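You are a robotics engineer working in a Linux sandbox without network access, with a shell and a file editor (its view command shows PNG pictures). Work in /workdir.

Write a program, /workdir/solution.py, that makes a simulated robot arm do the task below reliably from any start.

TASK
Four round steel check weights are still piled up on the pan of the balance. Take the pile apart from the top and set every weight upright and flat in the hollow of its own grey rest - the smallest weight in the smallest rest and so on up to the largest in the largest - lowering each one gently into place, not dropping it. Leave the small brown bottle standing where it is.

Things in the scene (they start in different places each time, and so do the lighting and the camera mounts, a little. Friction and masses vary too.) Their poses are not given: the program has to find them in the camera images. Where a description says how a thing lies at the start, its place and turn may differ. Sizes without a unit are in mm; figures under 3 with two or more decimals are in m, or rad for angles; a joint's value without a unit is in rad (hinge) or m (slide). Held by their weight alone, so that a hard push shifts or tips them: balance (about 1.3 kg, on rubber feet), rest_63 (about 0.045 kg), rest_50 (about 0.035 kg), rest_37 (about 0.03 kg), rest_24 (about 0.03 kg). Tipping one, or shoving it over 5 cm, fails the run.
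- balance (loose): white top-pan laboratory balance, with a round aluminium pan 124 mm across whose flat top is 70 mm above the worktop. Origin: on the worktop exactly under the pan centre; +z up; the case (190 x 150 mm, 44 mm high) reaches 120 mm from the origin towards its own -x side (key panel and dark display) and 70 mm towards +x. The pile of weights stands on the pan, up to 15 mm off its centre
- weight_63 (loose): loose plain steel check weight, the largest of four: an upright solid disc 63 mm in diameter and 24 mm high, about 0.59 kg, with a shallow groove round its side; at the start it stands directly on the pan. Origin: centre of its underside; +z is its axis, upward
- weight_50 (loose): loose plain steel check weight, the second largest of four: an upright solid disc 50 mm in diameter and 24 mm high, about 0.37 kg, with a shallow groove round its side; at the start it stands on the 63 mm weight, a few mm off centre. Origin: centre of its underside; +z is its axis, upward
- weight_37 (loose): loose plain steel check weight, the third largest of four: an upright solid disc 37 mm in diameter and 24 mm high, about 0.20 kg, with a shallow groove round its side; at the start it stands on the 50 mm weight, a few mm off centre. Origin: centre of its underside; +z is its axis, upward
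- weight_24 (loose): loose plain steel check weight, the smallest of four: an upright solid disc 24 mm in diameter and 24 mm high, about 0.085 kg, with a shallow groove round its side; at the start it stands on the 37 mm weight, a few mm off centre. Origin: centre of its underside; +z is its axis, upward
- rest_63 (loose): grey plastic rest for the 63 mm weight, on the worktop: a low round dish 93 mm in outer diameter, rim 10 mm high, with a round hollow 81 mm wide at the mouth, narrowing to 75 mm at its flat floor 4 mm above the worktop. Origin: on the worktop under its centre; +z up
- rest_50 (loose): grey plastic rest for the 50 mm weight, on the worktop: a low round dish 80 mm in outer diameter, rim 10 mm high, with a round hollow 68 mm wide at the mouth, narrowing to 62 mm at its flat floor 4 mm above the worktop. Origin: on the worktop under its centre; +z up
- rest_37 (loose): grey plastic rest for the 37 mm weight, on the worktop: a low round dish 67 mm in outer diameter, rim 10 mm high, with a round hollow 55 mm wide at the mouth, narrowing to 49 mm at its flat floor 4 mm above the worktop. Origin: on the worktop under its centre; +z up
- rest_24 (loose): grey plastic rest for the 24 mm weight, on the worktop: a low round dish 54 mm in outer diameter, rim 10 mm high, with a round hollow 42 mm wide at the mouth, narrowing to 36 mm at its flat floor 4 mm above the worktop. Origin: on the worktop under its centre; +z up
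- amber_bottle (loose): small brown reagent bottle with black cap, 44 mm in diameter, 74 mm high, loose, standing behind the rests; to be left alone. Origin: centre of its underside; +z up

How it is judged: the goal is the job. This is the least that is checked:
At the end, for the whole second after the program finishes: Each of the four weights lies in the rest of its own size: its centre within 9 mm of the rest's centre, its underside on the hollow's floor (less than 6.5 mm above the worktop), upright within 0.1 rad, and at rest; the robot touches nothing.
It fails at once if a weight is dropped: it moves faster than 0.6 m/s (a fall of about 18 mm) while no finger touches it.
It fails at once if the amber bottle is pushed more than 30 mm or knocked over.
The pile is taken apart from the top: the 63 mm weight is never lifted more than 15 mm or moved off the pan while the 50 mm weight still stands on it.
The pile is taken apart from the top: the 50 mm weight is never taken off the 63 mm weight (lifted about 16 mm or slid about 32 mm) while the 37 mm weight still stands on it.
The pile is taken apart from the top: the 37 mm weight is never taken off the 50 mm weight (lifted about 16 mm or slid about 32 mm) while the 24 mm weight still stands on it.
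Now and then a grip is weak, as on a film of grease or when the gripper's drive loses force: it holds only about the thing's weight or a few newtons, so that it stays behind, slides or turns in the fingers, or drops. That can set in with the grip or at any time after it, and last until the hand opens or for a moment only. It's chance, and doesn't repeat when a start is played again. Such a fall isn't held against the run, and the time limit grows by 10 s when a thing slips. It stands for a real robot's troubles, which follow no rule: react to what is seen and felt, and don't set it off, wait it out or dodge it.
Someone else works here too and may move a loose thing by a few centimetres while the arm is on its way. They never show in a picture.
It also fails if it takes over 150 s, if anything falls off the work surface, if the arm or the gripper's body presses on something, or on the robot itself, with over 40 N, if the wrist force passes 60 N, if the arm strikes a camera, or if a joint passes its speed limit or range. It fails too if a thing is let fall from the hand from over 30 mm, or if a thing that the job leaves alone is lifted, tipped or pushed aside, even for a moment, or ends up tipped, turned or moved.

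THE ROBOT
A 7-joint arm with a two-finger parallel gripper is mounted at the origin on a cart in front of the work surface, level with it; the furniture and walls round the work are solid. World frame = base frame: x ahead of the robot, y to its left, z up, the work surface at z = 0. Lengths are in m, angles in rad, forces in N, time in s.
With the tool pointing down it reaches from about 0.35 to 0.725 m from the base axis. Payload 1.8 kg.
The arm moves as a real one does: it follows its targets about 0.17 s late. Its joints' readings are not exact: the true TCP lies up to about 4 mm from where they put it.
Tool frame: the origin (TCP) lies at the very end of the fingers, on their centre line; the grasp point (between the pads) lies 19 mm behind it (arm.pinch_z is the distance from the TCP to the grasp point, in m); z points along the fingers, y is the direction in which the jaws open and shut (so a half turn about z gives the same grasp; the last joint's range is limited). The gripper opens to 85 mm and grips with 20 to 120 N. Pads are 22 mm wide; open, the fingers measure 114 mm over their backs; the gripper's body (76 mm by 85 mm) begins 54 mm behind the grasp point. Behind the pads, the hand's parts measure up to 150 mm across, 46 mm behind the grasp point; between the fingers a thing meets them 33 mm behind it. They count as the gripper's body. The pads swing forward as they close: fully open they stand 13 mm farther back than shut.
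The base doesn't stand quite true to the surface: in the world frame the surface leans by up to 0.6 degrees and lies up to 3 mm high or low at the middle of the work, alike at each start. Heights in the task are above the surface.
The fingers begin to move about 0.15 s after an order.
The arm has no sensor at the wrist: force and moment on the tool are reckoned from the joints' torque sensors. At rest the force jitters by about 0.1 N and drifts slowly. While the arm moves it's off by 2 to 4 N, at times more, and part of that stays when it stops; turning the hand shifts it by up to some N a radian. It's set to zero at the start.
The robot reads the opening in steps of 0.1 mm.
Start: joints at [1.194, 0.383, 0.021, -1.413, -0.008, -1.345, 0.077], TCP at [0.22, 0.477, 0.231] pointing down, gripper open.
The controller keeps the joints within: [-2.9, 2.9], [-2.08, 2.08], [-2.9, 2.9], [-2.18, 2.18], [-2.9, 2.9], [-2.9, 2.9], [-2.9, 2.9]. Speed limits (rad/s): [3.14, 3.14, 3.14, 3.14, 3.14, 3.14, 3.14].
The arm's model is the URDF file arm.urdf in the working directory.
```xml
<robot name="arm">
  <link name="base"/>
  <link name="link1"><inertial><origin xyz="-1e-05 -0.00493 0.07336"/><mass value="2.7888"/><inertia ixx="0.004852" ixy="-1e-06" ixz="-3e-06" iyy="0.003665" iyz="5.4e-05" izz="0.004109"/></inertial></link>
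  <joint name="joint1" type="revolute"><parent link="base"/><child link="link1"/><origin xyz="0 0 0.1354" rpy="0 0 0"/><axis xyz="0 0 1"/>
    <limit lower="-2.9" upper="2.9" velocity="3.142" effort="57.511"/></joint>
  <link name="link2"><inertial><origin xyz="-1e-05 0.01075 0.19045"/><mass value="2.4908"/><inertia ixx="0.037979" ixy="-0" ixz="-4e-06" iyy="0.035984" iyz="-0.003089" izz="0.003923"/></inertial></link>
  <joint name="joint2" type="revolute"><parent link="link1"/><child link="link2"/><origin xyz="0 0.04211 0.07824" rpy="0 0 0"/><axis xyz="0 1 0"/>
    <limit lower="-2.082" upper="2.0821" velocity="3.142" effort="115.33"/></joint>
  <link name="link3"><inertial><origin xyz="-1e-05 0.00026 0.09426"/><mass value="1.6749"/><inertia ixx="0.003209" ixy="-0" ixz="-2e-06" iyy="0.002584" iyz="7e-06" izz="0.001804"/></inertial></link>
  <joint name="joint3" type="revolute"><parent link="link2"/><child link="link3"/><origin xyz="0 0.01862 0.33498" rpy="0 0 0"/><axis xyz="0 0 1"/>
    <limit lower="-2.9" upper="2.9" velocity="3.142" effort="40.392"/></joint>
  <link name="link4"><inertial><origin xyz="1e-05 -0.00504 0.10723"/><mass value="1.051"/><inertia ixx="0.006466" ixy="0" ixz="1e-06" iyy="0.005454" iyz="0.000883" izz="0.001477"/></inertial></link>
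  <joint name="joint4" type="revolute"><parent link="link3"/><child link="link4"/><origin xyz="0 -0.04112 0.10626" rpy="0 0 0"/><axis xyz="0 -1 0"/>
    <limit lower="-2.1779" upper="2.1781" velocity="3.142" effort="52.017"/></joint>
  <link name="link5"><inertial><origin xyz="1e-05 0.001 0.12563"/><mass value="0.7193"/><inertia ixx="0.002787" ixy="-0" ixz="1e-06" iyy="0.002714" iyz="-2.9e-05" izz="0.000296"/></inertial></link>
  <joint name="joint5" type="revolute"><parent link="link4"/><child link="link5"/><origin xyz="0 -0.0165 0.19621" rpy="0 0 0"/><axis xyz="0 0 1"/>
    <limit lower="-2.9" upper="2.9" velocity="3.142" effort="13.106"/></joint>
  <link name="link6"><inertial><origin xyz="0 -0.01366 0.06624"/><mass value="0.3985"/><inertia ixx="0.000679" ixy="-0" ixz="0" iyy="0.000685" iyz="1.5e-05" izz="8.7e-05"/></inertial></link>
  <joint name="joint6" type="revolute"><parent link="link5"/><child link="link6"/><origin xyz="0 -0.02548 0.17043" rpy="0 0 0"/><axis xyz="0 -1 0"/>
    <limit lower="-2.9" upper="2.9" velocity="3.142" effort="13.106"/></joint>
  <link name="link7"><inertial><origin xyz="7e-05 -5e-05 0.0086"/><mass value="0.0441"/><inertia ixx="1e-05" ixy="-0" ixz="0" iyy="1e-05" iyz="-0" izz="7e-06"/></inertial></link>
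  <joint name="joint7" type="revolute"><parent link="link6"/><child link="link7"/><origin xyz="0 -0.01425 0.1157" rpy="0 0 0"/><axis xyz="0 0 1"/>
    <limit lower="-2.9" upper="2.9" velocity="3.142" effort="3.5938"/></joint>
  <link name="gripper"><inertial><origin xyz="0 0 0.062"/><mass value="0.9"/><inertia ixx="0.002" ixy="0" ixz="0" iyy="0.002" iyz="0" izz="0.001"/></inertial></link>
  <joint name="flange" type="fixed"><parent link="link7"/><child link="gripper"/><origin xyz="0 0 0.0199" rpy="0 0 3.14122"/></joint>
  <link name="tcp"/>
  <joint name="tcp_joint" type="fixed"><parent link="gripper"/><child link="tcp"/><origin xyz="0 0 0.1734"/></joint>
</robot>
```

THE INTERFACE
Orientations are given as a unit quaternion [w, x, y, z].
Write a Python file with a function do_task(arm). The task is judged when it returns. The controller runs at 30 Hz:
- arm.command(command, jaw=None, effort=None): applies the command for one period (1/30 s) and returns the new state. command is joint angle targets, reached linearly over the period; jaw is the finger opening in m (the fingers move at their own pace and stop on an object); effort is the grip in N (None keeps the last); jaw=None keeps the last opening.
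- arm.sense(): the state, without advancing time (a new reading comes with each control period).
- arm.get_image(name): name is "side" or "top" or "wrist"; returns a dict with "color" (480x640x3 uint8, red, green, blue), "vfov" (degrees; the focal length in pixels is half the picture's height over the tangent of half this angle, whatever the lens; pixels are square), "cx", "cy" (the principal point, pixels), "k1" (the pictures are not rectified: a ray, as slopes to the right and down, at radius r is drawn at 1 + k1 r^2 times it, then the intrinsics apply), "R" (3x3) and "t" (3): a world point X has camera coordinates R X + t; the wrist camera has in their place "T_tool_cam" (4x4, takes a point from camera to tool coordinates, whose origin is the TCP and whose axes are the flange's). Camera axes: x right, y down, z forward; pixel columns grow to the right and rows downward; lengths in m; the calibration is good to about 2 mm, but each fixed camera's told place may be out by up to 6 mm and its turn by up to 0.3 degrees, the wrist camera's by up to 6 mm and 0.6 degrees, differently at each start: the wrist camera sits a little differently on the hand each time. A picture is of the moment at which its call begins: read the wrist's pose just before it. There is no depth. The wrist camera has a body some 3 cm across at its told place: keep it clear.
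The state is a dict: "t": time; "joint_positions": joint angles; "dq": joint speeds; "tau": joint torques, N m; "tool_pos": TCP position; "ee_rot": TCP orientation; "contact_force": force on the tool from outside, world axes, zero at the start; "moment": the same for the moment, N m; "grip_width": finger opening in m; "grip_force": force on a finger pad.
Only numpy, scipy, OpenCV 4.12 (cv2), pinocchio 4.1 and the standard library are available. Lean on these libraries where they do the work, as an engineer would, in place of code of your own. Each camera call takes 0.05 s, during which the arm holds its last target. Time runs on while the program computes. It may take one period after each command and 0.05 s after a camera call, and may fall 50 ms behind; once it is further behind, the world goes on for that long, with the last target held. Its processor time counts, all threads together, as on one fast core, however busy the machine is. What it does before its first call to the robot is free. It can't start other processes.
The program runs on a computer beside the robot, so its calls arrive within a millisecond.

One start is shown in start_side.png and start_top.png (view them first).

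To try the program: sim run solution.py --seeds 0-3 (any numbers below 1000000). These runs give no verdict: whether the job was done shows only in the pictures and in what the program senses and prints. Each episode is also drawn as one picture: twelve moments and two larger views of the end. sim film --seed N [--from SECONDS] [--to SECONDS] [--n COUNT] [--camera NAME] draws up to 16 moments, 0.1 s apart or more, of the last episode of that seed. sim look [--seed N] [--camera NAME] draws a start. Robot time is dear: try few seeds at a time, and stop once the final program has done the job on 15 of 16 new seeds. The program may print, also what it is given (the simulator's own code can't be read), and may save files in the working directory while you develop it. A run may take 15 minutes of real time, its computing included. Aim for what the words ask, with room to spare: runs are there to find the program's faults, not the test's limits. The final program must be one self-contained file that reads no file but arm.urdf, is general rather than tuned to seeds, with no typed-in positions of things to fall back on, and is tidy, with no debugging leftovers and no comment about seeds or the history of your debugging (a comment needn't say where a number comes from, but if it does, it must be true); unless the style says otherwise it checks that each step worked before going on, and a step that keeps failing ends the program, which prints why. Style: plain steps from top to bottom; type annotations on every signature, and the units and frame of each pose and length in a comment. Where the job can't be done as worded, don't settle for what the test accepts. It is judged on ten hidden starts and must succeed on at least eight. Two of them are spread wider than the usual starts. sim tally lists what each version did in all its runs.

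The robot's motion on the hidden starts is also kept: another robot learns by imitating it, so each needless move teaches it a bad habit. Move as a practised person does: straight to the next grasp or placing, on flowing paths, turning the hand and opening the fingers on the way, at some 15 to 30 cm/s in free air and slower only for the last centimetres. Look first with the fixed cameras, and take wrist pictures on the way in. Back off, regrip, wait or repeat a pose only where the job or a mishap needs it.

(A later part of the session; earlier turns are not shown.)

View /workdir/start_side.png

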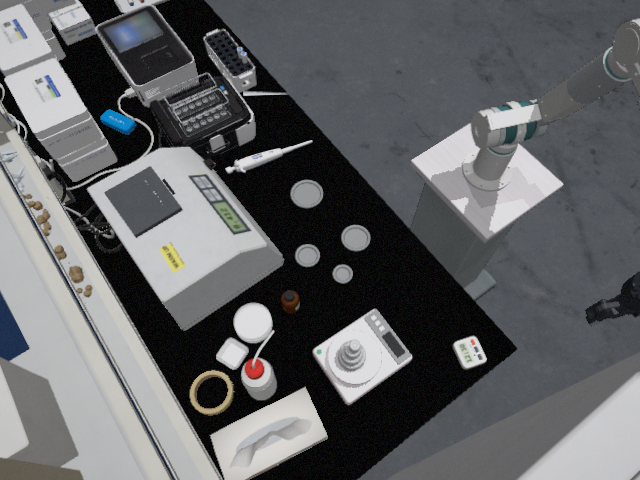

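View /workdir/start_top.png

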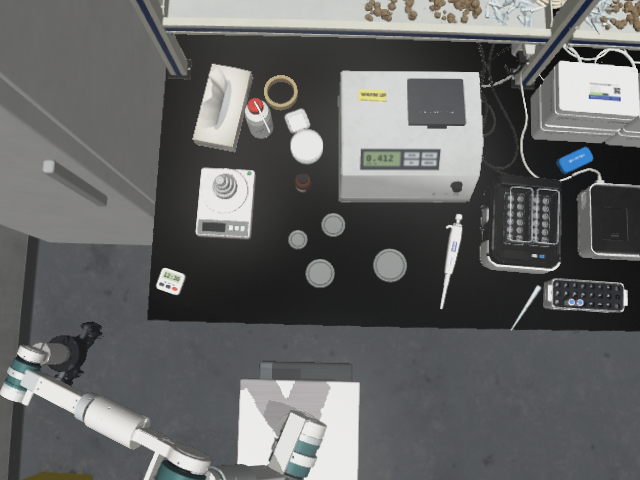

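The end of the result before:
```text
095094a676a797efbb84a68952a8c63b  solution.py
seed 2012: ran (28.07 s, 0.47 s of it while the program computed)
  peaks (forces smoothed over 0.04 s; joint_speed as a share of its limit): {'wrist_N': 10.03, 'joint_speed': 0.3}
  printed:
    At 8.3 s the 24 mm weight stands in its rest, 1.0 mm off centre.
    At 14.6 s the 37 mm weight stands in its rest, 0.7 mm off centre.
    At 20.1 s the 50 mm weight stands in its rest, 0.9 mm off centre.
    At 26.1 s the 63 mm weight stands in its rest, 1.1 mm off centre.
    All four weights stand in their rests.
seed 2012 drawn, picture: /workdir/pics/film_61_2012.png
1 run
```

```bash
cd /workdir; sim run solution.py --seeds 3000-3003 | tee f1.txt
```

```text
seed 3000: ran (34.92 s, 0.48 s of it while the program computed)
  peaks (forces smoothed over 0.04 s; joint_speed as a share of its limit): {'wrist_N': 10.17, 'joint_speed': 0.23}; upsets: ['rest_63 was moved 17 mm at 5.5 s']
  printed:
    At 8.5 s the 24 mm weight stands in its rest, 0.4 mm off centre.
    At 14.8 s the 37 mm weight stands in its rest, 0.7 mm off centre.
    At 17.6 s the grip on the 50 mm weight went weak before it was lifted.
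    At 22.2 s the 50 mm weight stands in its rest, 0.9 mm off centre.
    At 25.9 s the grip on the 63 mm weight went weak before it was lifted.
    At 27.4 s the 63 mm weight slipped from the fingers.
    At 32.9 s the 63 mm weight stands in its rest, 0.9 mm off centre.
    All four weights stand in their rests.
seed 3001: ran (31.22 s, 0.42 s of it while the program computed)
  peaks (forces smoothed over 0.04 s; joint_speed as a share of its limit): {'wrist_N': 7.18, 'joint_speed': 0.33}
  printed:
    At 7.9 s the 24 mm weight stands in its rest, 0.8 mm off centre.
    At 11.2 s the grip on the 37 mm weight went weak before it was lifted.
    At 15.3 s the 37 mm weight stands in its rest, 0.8 mm off centre.
    At 22.0 s the 50 mm weight stands in its rest, 1.9 mm off centre.
    At 29.2 s the 63 mm weight stands in its rest, 0.8 mm off centre.
    All four weights stand in their rests.
seed 3002: ran (30.78 s, 0.4 s of it while the program computed)
  peaks (forces smoothed over 0.04 s; joint_speed as a share of its limit): {'wrist_N': 7.85, 'joint_speed': 0.39}
  printed:
    At 7.8 s the 24 mm weight stands in its rest, 0.4 mm off centre.
    At 14.8 s the 37 mm weight stands in its rest, 0.5 mm off centre.
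    At 22.0 s the 50 mm weight stands in its rest, 0.9 mm off centre.
    At 28.8 s the 63 mm weight stands in its rest, 1.2 mm off centre.
    All four weights stand in their rests.
seed 3003: ran (28.65 s, 0.5 s of it while the program computed)
  peaks (forces smoothed over 0.04 s; joint_speed as a share of its limit): {'wrist_N': 6.81, 'joint_speed': 0.2}
  printed:
    At 7.2 s the 24 mm weight stands in its rest, 0.8 mm off centre.
    At 13.4 s the 37 mm weight stands in its rest, 0.6 mm off centre.
    At 20.3 s the 50 mm weight stands in its rest, 0.8 mm off centre.
    At 26.6 s the 63 mm weight stands in its rest, 0.3 mm off centre.
    All four weights stand in their rests.
seed 3000 drawn, picture: /workdir/pics/film_65_3000.png
seed 3001 drawn, picture: /workdir/pics/film_65_3001.png
seed 3002 drawn, picture: /workdir/pics/film_65_3002.png
seed 3003 drawn, picture: /workdir/pics/film_65_3003.png
4 run
```

```bash
cd /workdir; sim film --seed 3000 --from 25.2 --to 30.5 --n 16 --camera wrist
```

```bash
cd /workdir; sim run solution.py --seeds 3004-3007 | tee f2.txt
```

```text
picture: /workdir/pics/part_6_3000.png
```

```text
seed 3004: ran (30.02 s, 0.45 s of it while the program computed)
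  peaks (forces smoothed over 0.04 s; joint_speed as a share of its limit): {'wrist_N': 10.5, 'joint_speed': 0.33}
  printed:
    At 8.4 s the 24 mm weight stands in its rest, 0.4 mm off centre.
    At 15.1 s the 37 mm weight stands in its rest, 1.0 mm off centre.
    At 21.0 s the 50 mm weight stands in its rest, 0.9 mm off centre.
    At 28.0 s the 63 mm weight stands in its rest, 1.2 mm off centre.
    All four weights stand in their rests.
seed 3005: ran (31.47 s, 0.39 s of it while the program computed)
  peaks (forces smoothed over 0.04 s; joint_speed as a share of its limit): {'wrist_N': 8.08, 'joint_speed': 0.34}; upsets: ['rest_63 was moved 35 mm at 5.7 s']
  printed:
    At 7.9 s the 24 mm weight stands in its rest, 0.1 mm off centre.
    At 16.1 s the 37 mm weight stands in its rest, 1.1 mm off centre.
    At 23.1 s the 50 mm weight stands in its rest, 0.7 mm off centre.
    At 29.5 s the 63 mm weight stands in its rest, 0.4 mm off centre.
    All four weights stand in their rests.
seed 3006: ran (27.84 s, 0.39 s of it while the program computed)
  peaks (forces smoothed over 0.04 s; joint_speed as a share of its limit): {'wrist_N': 8.19, 'joint_speed': 0.18}; upsets: ['rest_63 was moved 27 mm at 5.2 s']
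  printed:
    At 7.2 s the 24 mm weight stands in its rest, 1.5 mm off centre.
    At 12.8 s the 37 mm weight stands in its rest, 1.1 mm off centre.
    At 19.2 s the 50 mm weight stands in its rest, 0.9 mm off centre.
    At 25.8 s the 63 mm weight stands in its rest, 1.3 mm off centre.
    All four weights stand in their rests.
seed 3007: ran (30.91 s, 0.49 s of it while the program computed)
  peaks (forces smoothed over 0.04 s; joint_speed as a share of its limit): {'wrist_N': 7.86, 'joint_speed': 0.28}; upsets: ['rest_63 was moved 22 mm at 5.8 s']
  printed:
    At 7.5 s the 24 mm weight stands in its rest, 0.9 mm off centre.
    At 14.6 s the 37 mm weight stands in its rest, 1.6 mm off centre.
    At 22.0 s the 50 mm weight stands in its rest, 1.1 mm off centre.
    At 28.9 s the 63 mm weight stands in its rest, 0.8 mm off centre.
    All four weights stand in their rests.
seed 3004 drawn, picture: /workdir/pics/film_69_3004.png
seed 3005 drawn, picture: /workdir/pics/film_69_3005.png
seed 3006 drawn, picture: /workdir/pics/film_69_3006.png
seed 3007 drawn, picture: /workdir/pics/film_69_3007.png
4 run
```

View /workdir/pics/part_6_3000.png

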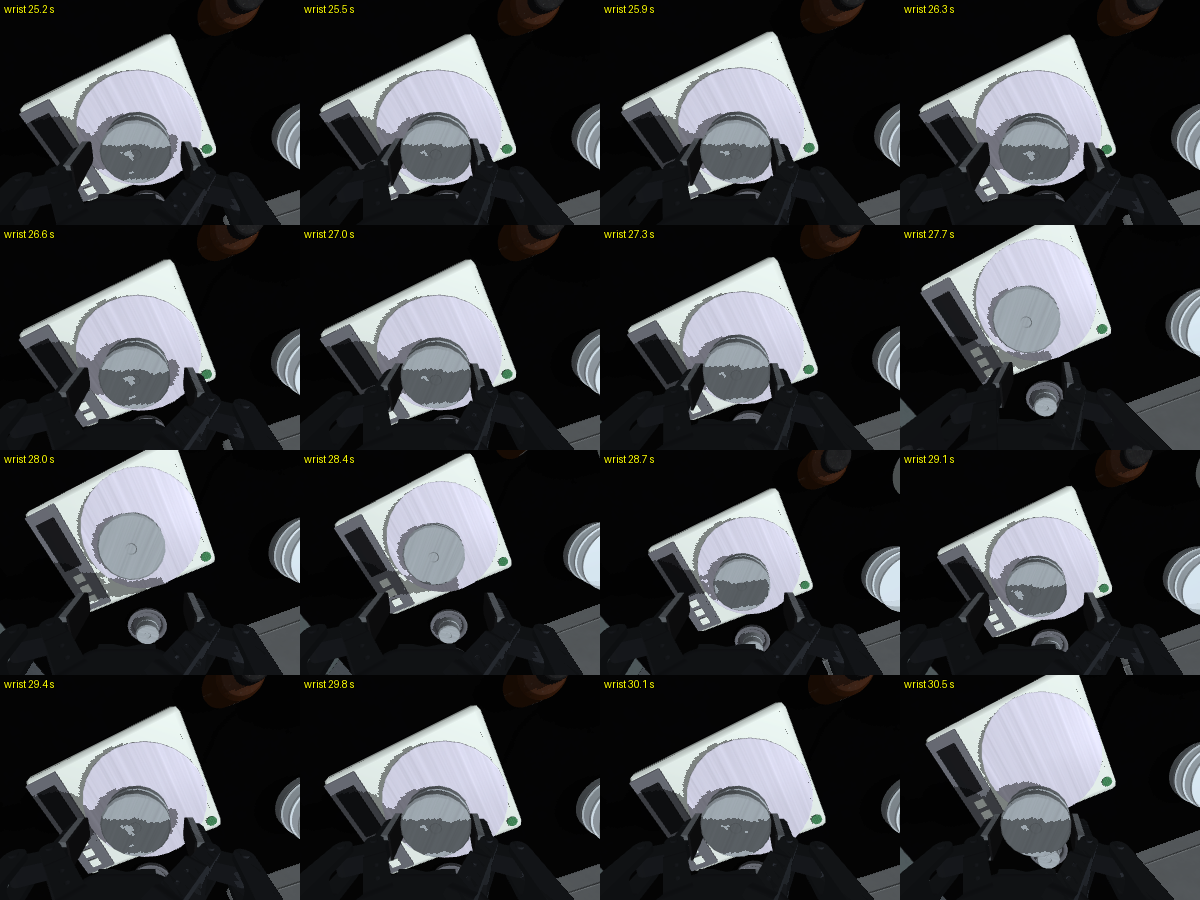

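```bash
cd /workdir; sim run solution.py --seeds 3008-3011 | tee f3.txt
```

```text
seed 3008: ran (28.11 s, 0.42 s of it while the program computed)
  peaks (forces smoothed over 0.04 s; joint_speed as a share of its limit): {'wrist_N': 8.48, 'joint_speed': 0.27}; upsets: ['rest_63 was moved 26 mm at 11.2 s']
  printed:
    At 7.4 s the 24 mm weight stands in its rest, 0.6 mm off centre.
    At 13.1 s the 37 mm weight stands in its rest, 1.2 mm off centre.
    At 19.3 s the 50 mm weight stands in its rest, 1.1 mm off centre.
    At 26.1 s the 63 mm weight stands in its rest, 1.1 mm off centre.
    All four weights stand in their rests.
seed 3009: ran (33.35 s, 0.4 s of it while the program computed)
  peaks (forces smoothed over 0.04 s; joint_speed as a share of its limit): {'wrist_N': 8.08, 'joint_speed': 0.17}; upsets: ['rest_63 was moved 21 mm at 2.6 s']
  printed:
    At 7.2 s the 24 mm weight stands in its rest, 0.7 mm off centre.
    At 13.6 s the 37 mm weight stands in its rest, 1.0 mm off centre.
    At 17.5 s the 50 mm weight slipped from the fingers.
    At 22.9 s the 50 mm weight stands in its rest, 1.3 mm off centre.
    At 26.2 s the 63 mm weight slipped from the fingers.
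    At 31.3 s the 63 mm weight stands in its rest, 1.3 mm off centre.
    All four weights stand in their rests.
seed 3010: ran (29.32 s, 0.47 s of it while the program computed)
  peaks (forces smoothed over 0.04 s; joint_speed as a share of its limit): {'wrist_N': 8.94, 'joint_speed': 0.29}; upsets: ['rest_63 was moved 18 mm at 3.4 s']
  printed:
    At 7.8 s the 24 mm weight stands in its rest, 0.4 mm off centre.
    At 14.4 s the 37 mm weight stands in its rest, 0.9 mm off centre.
    At 21.6 s the 50 mm weight stands in its rest, 0.7 mm off centre.
    At 27.3 s the 63 mm weight stands in its rest, 1.1 mm off centre.
    All four weights stand in their rests.
seed 3011: ran (29.13 s, 0.5 s of it while the program computed)
  peaks (forces smoothed over 0.04 s; joint_speed as a share of its limit): {'wrist_N': 7.35, 'joint_speed': 0.42}; upsets: ['rest_63 was moved 27 mm at 6.1 s']
  printed:
    At 8.7 s the 24 mm weight stands in its rest, 1.1 mm off centre.
    At 15.1 s the 37 mm weight stands in its rest, 0.8 mm off centre.
    At 20.8 s the 50 mm weight stands in its rest, 1.2 mm off centre.
    At 27.1 s the 63 mm weight stands in its rest, 0.6 mm off centre.
    All four weights stand in their rests.
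seed 3008 drawn, picture: /workdir/pics/film_73_3008.png
seed 3009 drawn, picture: /workdir/pics/film_73_3009.png
seed 3010 drawn, picture: /workdir/pics/film_73_3010.png
seed 3011 drawn, picture: /workdir/pics/film_73_3011.png
4 run
```

```bash
cd /workdir; sim run solution.py --seeds 3012-3015 | tee f4.txt; python - <<'E'
import cv2,glob,numpy as np
F=[sorted(glob.glob(f'pics/film_*_{s}.png'))[-1] for s in range(3000,3016)]
for j in range(2):
    o=[]
    for f in F[8*j:8*j+8]:
        im=cv2.imread(f); w=cv2.resize(im[675:,:600],(400,300)); t=cv2.resize(im[790:990,760:1060],(450,300),interpolation=cv2.INTER_CUBIC)
        x=np.hstack([w,t]); cv2.putText(x,f[-8:-4],(300,25),0,.8,(0,255,0),2); o.append(x)
    cv2.imwrite(f'pics/end{j}.png',np.vstack([np.hstack(o[i:i+2]) for i in range(0,8,2)]))
E
sim tally | tail -30; md5sum solution.py
```

```text
seed 3012: ran (26.93 s, 0.42 s of it while the program computed)
  peaks (forces smoothed over 0.04 s; joint_speed as a share of its limit): {'wrist_N': 7.69, 'joint_speed': 0.29}
  printed:
    At 7.2 s the 24 mm weight stands in its rest, 0.3 mm off centre.
    At 13.4 s the 37 mm weight stands in its rest, 0.6 mm off centre.
    At 18.9 s the 50 mm weight stands in its rest, 0.2 mm off centre.
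    At 24.9 s the 63 mm weight stands in its rest, 1.0 mm off centre.
    All four weights stand in their rests.
seed 3013: ran (33.62 s, 0.42 s of it while the program computed)
  peaks (forces smoothed over 0.04 s; joint_speed as a share of its limit): {'wrist_N': 10.95, 'joint_speed': 0.37}
  printed:
    At 8.4 s the 24 mm weight stands in its rest, 1.1 mm off centre.
    At 12.2 s the grip on the 37 mm weight went weak before it was lifted.
    At 17.7 s the 37 mm weight stands in its rest, 0.8 mm off centre.
    At 24.8 s the 50 mm weight stands in its rest, 1.4 mm off centre.
    At 31.6 s the 63 mm weight stands in its rest, 1.9 mm off centre.
    All four weights stand in their rests.
seed 3014: ran (26.74 s, 0.54 s of it while the program computed)
  peaks (forces smoothed over 0.04 s; joint_speed as a share of its limit): {'wrist_N': 7.8, 'joint_speed': 0.51}; upsets: ['rest_63 was moved 22 mm at 5.6 s']
  printed:
    At 6.9 s the 24 mm weight stands in its rest, 0.2 mm off centre.
    At 12.4 s the 37 mm weight stands in its rest, 0.6 mm off centre.
    At 18.5 s the 50 mm weight stands in its rest, 0.3 mm off centre.
    At 24.7 s the 63 mm weight stands in its rest, 0.8 mm off centre.
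    All four weights stand in their rests.
seed 3015: ran (28.12 s, 0.43 s of it while the program computed)
  peaks (forces smoothed over 0.04 s; joint_speed as a share of its limit): {'wrist_N': 10.54, 'joint_speed': 0.3}; upsets: ['rest_63 was moved 17 mm at 5.3 s']
  printed:
    At 7.2 s the 24 mm weight stands in its rest, 0.8 mm off centre.
    At 13.0 s the 37 mm weight stands in its rest, 1.1 mm off centre.
    At 19.4 s the 50 mm weight stands in its rest, 1.2 mm off centre.
    At 26.1 s the 63 mm weight stands in its rest, 0.6 mm off centre.
    All four weights stand in their rests.
seed 3012 drawn, picture: /workdir/pics/film_77_3012.png
seed 3013 drawn, picture: /workdir/pics/film_77_3013.png
seed 3014 drawn, picture: /workdir/pics/film_77_3014.png
seed 3015 drawn, picture: /workdir/pics/film_77_3015.png
4 run
versions 1-11: 31 runs
version 12, dev.py: 1 runs, on seeds 23; peak wrist force 30 N, highest fall 38 mm, largest shift of a thing to be left alone 0 mm
version 13, dev.py: 1 runs, on seeds 23; peak wrist force 10 N, highest fall 47 mm, largest shift of a thing to be left alone 0 mm
version 14, dev.py: 1 runs, on seeds 22; peak wrist force 10 N, highest fall 46 mm, largest shift of a thing to be left alone 0 mm
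version 15, dev.py: 1 runs, on seeds 25; peak wrist force 9 N, highest fall 112 mm, largest shift of a thing to be left alone 0 mm
version 16, dev.py: 1 runs, on seeds 24; peak wrist force 13 N, highest fall 2 mm, largest shift of a thing to be left alone 0 mm
version 17, dev.py: 1 runs, on seeds 24; peak wrist force 10 N, highest fall 0 mm, largest shift of a thing to be left alone 0 mm
version 18, solution.py: 4 runs, on seeds 1000-1003; peak wrist force 9 N, highest fall 0 mm, largest shift of a thing to be left alone 0 mm
version 19, dev.py: 1 runs, on seeds 1001; peak wrist force 9 N, highest fall 1 mm, largest shift of a thing to be left alone 0 mm
version 20, dev.py: 1 runs, on seeds 1001; peak wrist force 9 N, highest fall 0 mm, largest shift of a thing to be left alone 0 mm
version 21, solution.py: 16 runs, on seeds 2000-2015; peak wrist force 11 N, highest fall 0 mm, largest shift of a thing to be left alone 0 mm
version 22, dev.py: 1 runs, on seeds 2012; peak wrist force 10 N, highest fall 0 mm, largest shift of a thing to be left alone 0 mm
version 23, solution.py as it stands: 17 runs, on seeds 2012,3000-3015; peak wrist force 11 N, highest fall 0 mm, largest shift of a thing to be left alone 0 mm
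095094a676a797efbb84a68952a8c63b  solution.py
```

View /workdir/pics/end0.png

View /workdir/pics/end1.png

```bash
cd /workdir; cat f[1-4].txt | grep -c 'was moved'; cat f[1-4].txt | grep -c -E 'weak|slipped'; cat f[1-4].txt | grep -o '[0-9.]* mm off' | sort -n | tail -1; cat f[1-4].txt | grep -o 'ran ([0-9.]*' | sort | sed -n '1p;$p'
```

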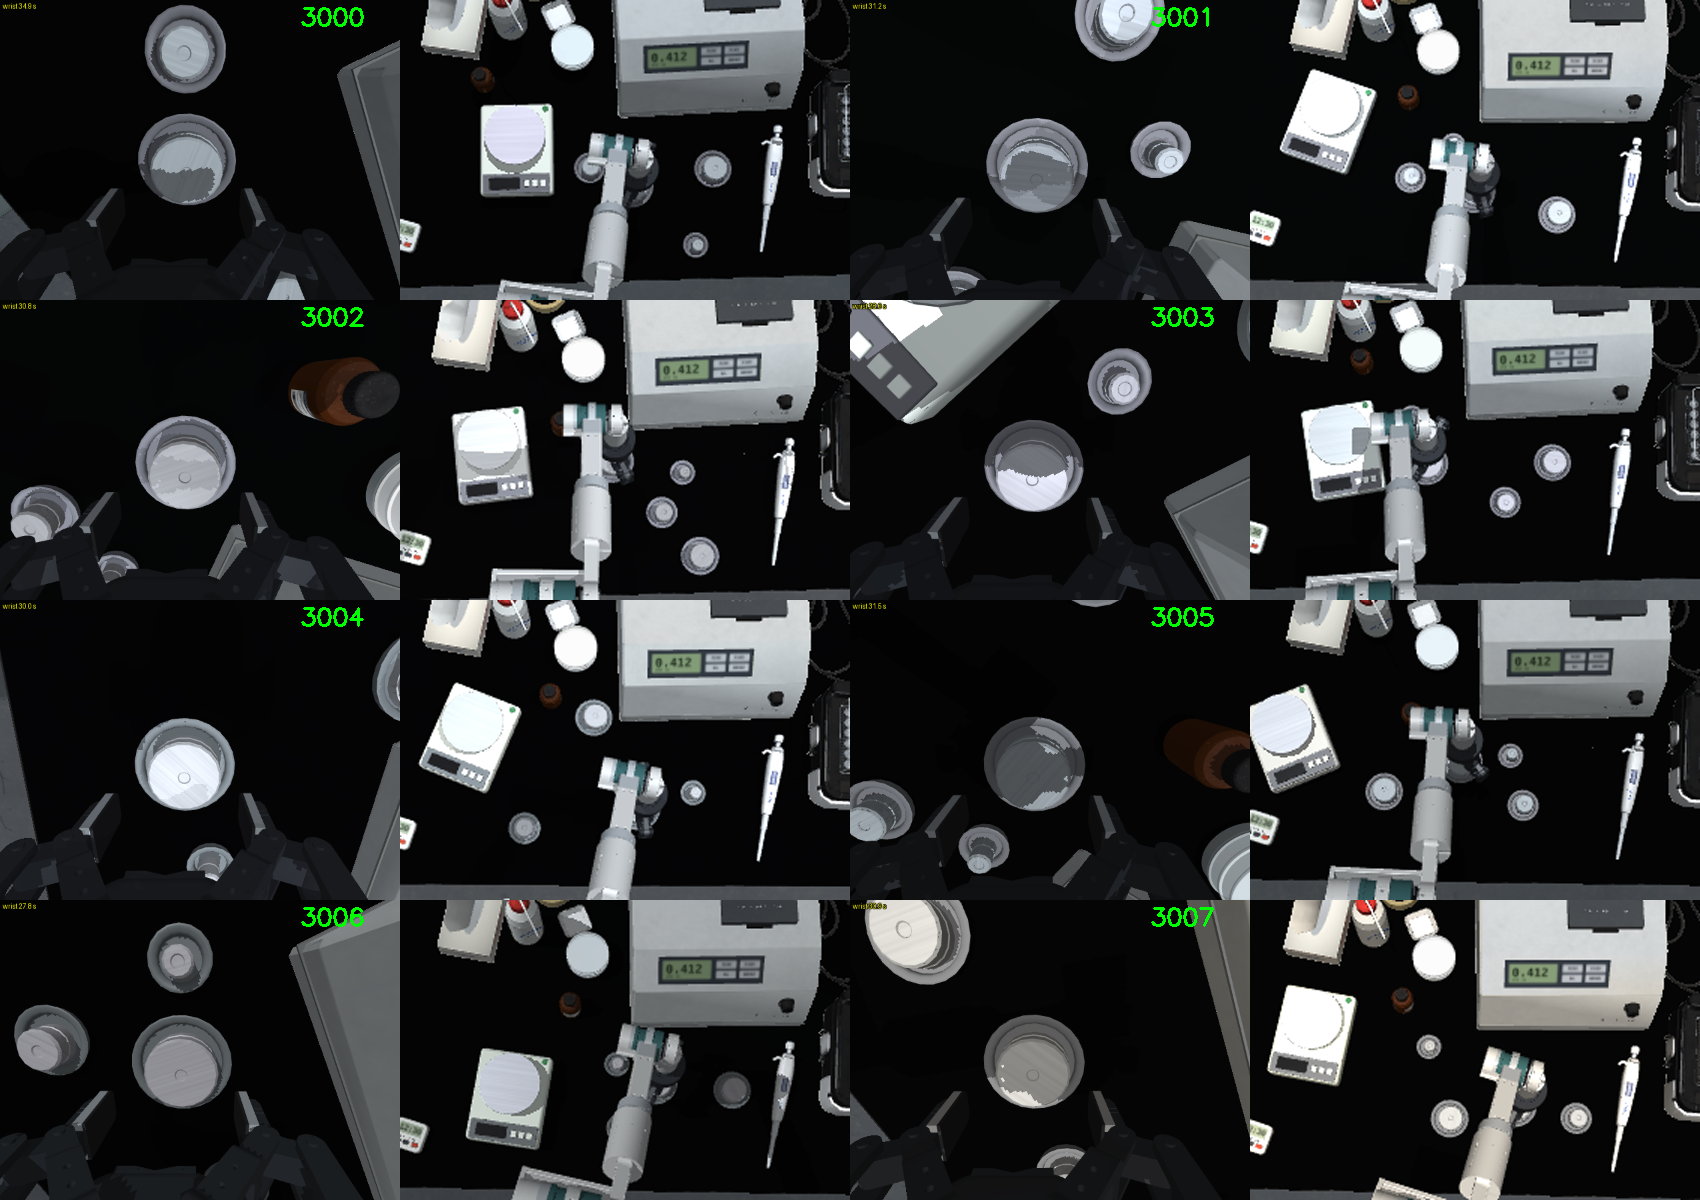

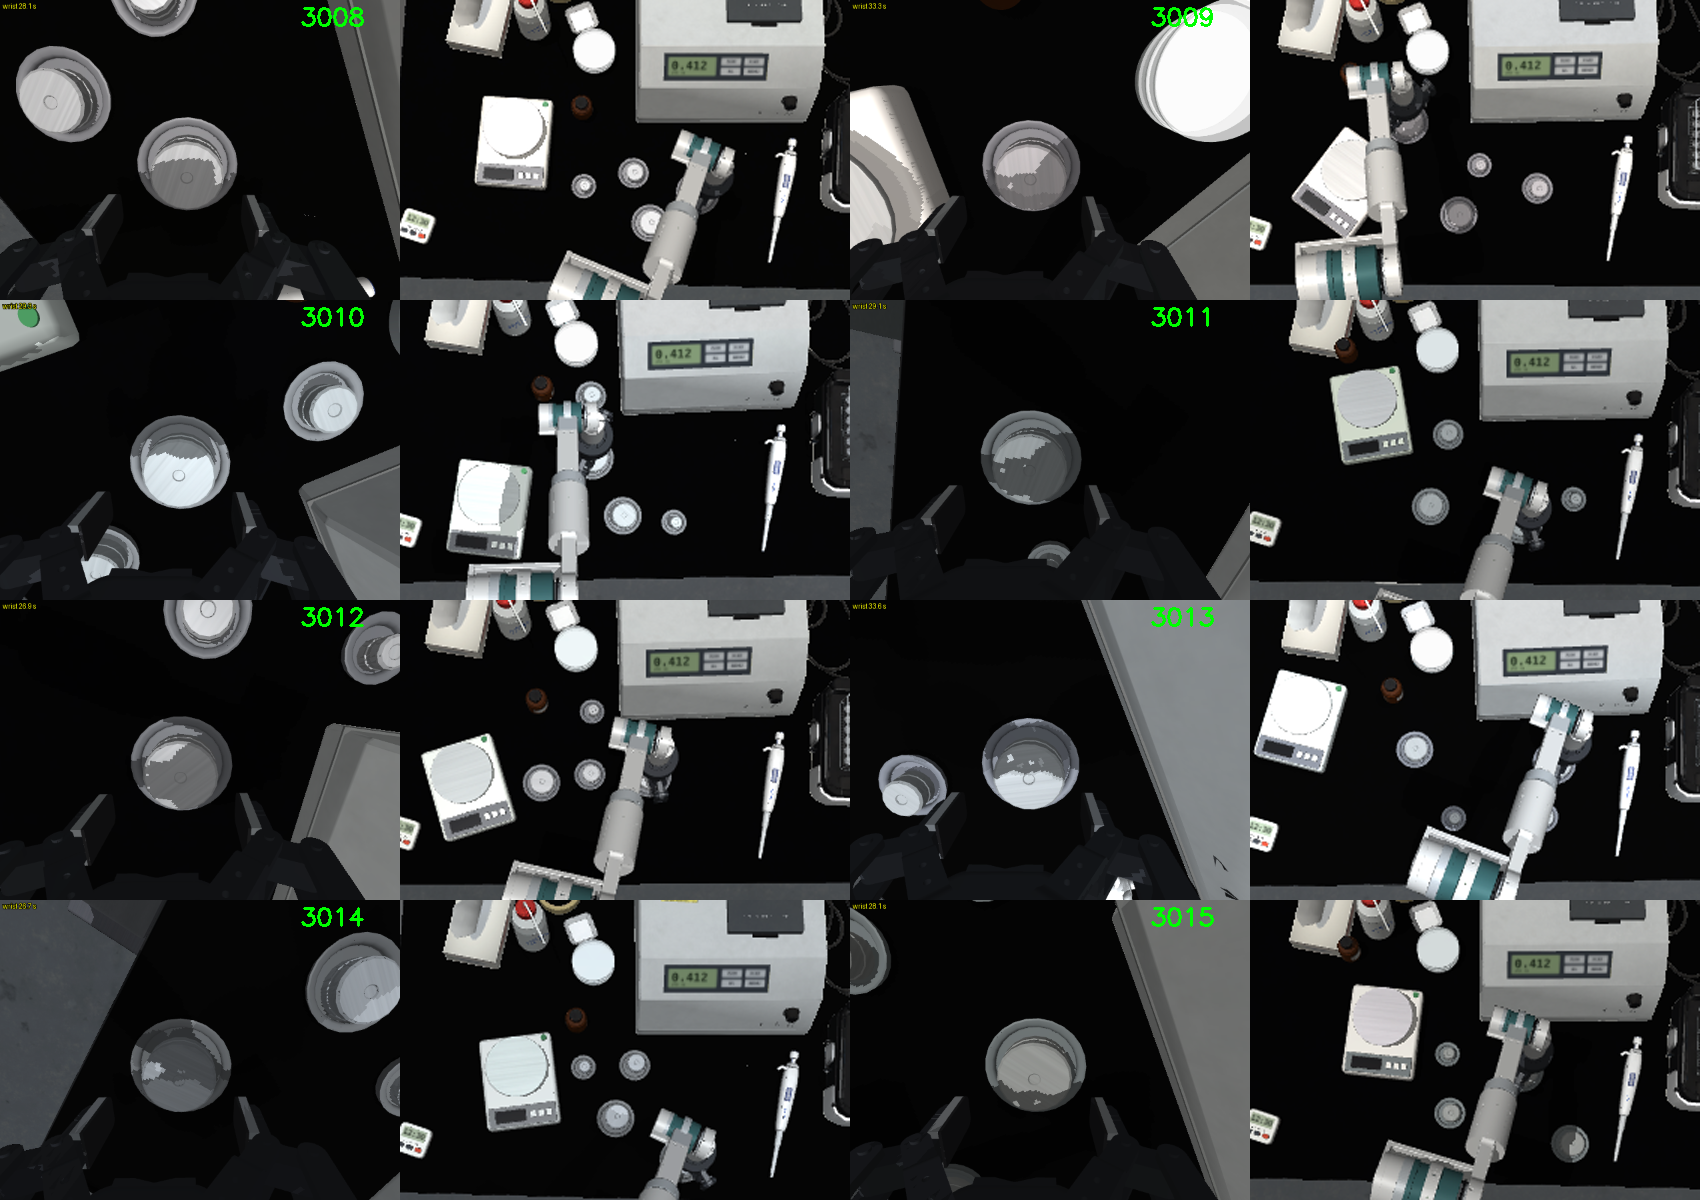

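```text
10
7
1.9 mm off
ran (26.74
ran (34.92
```

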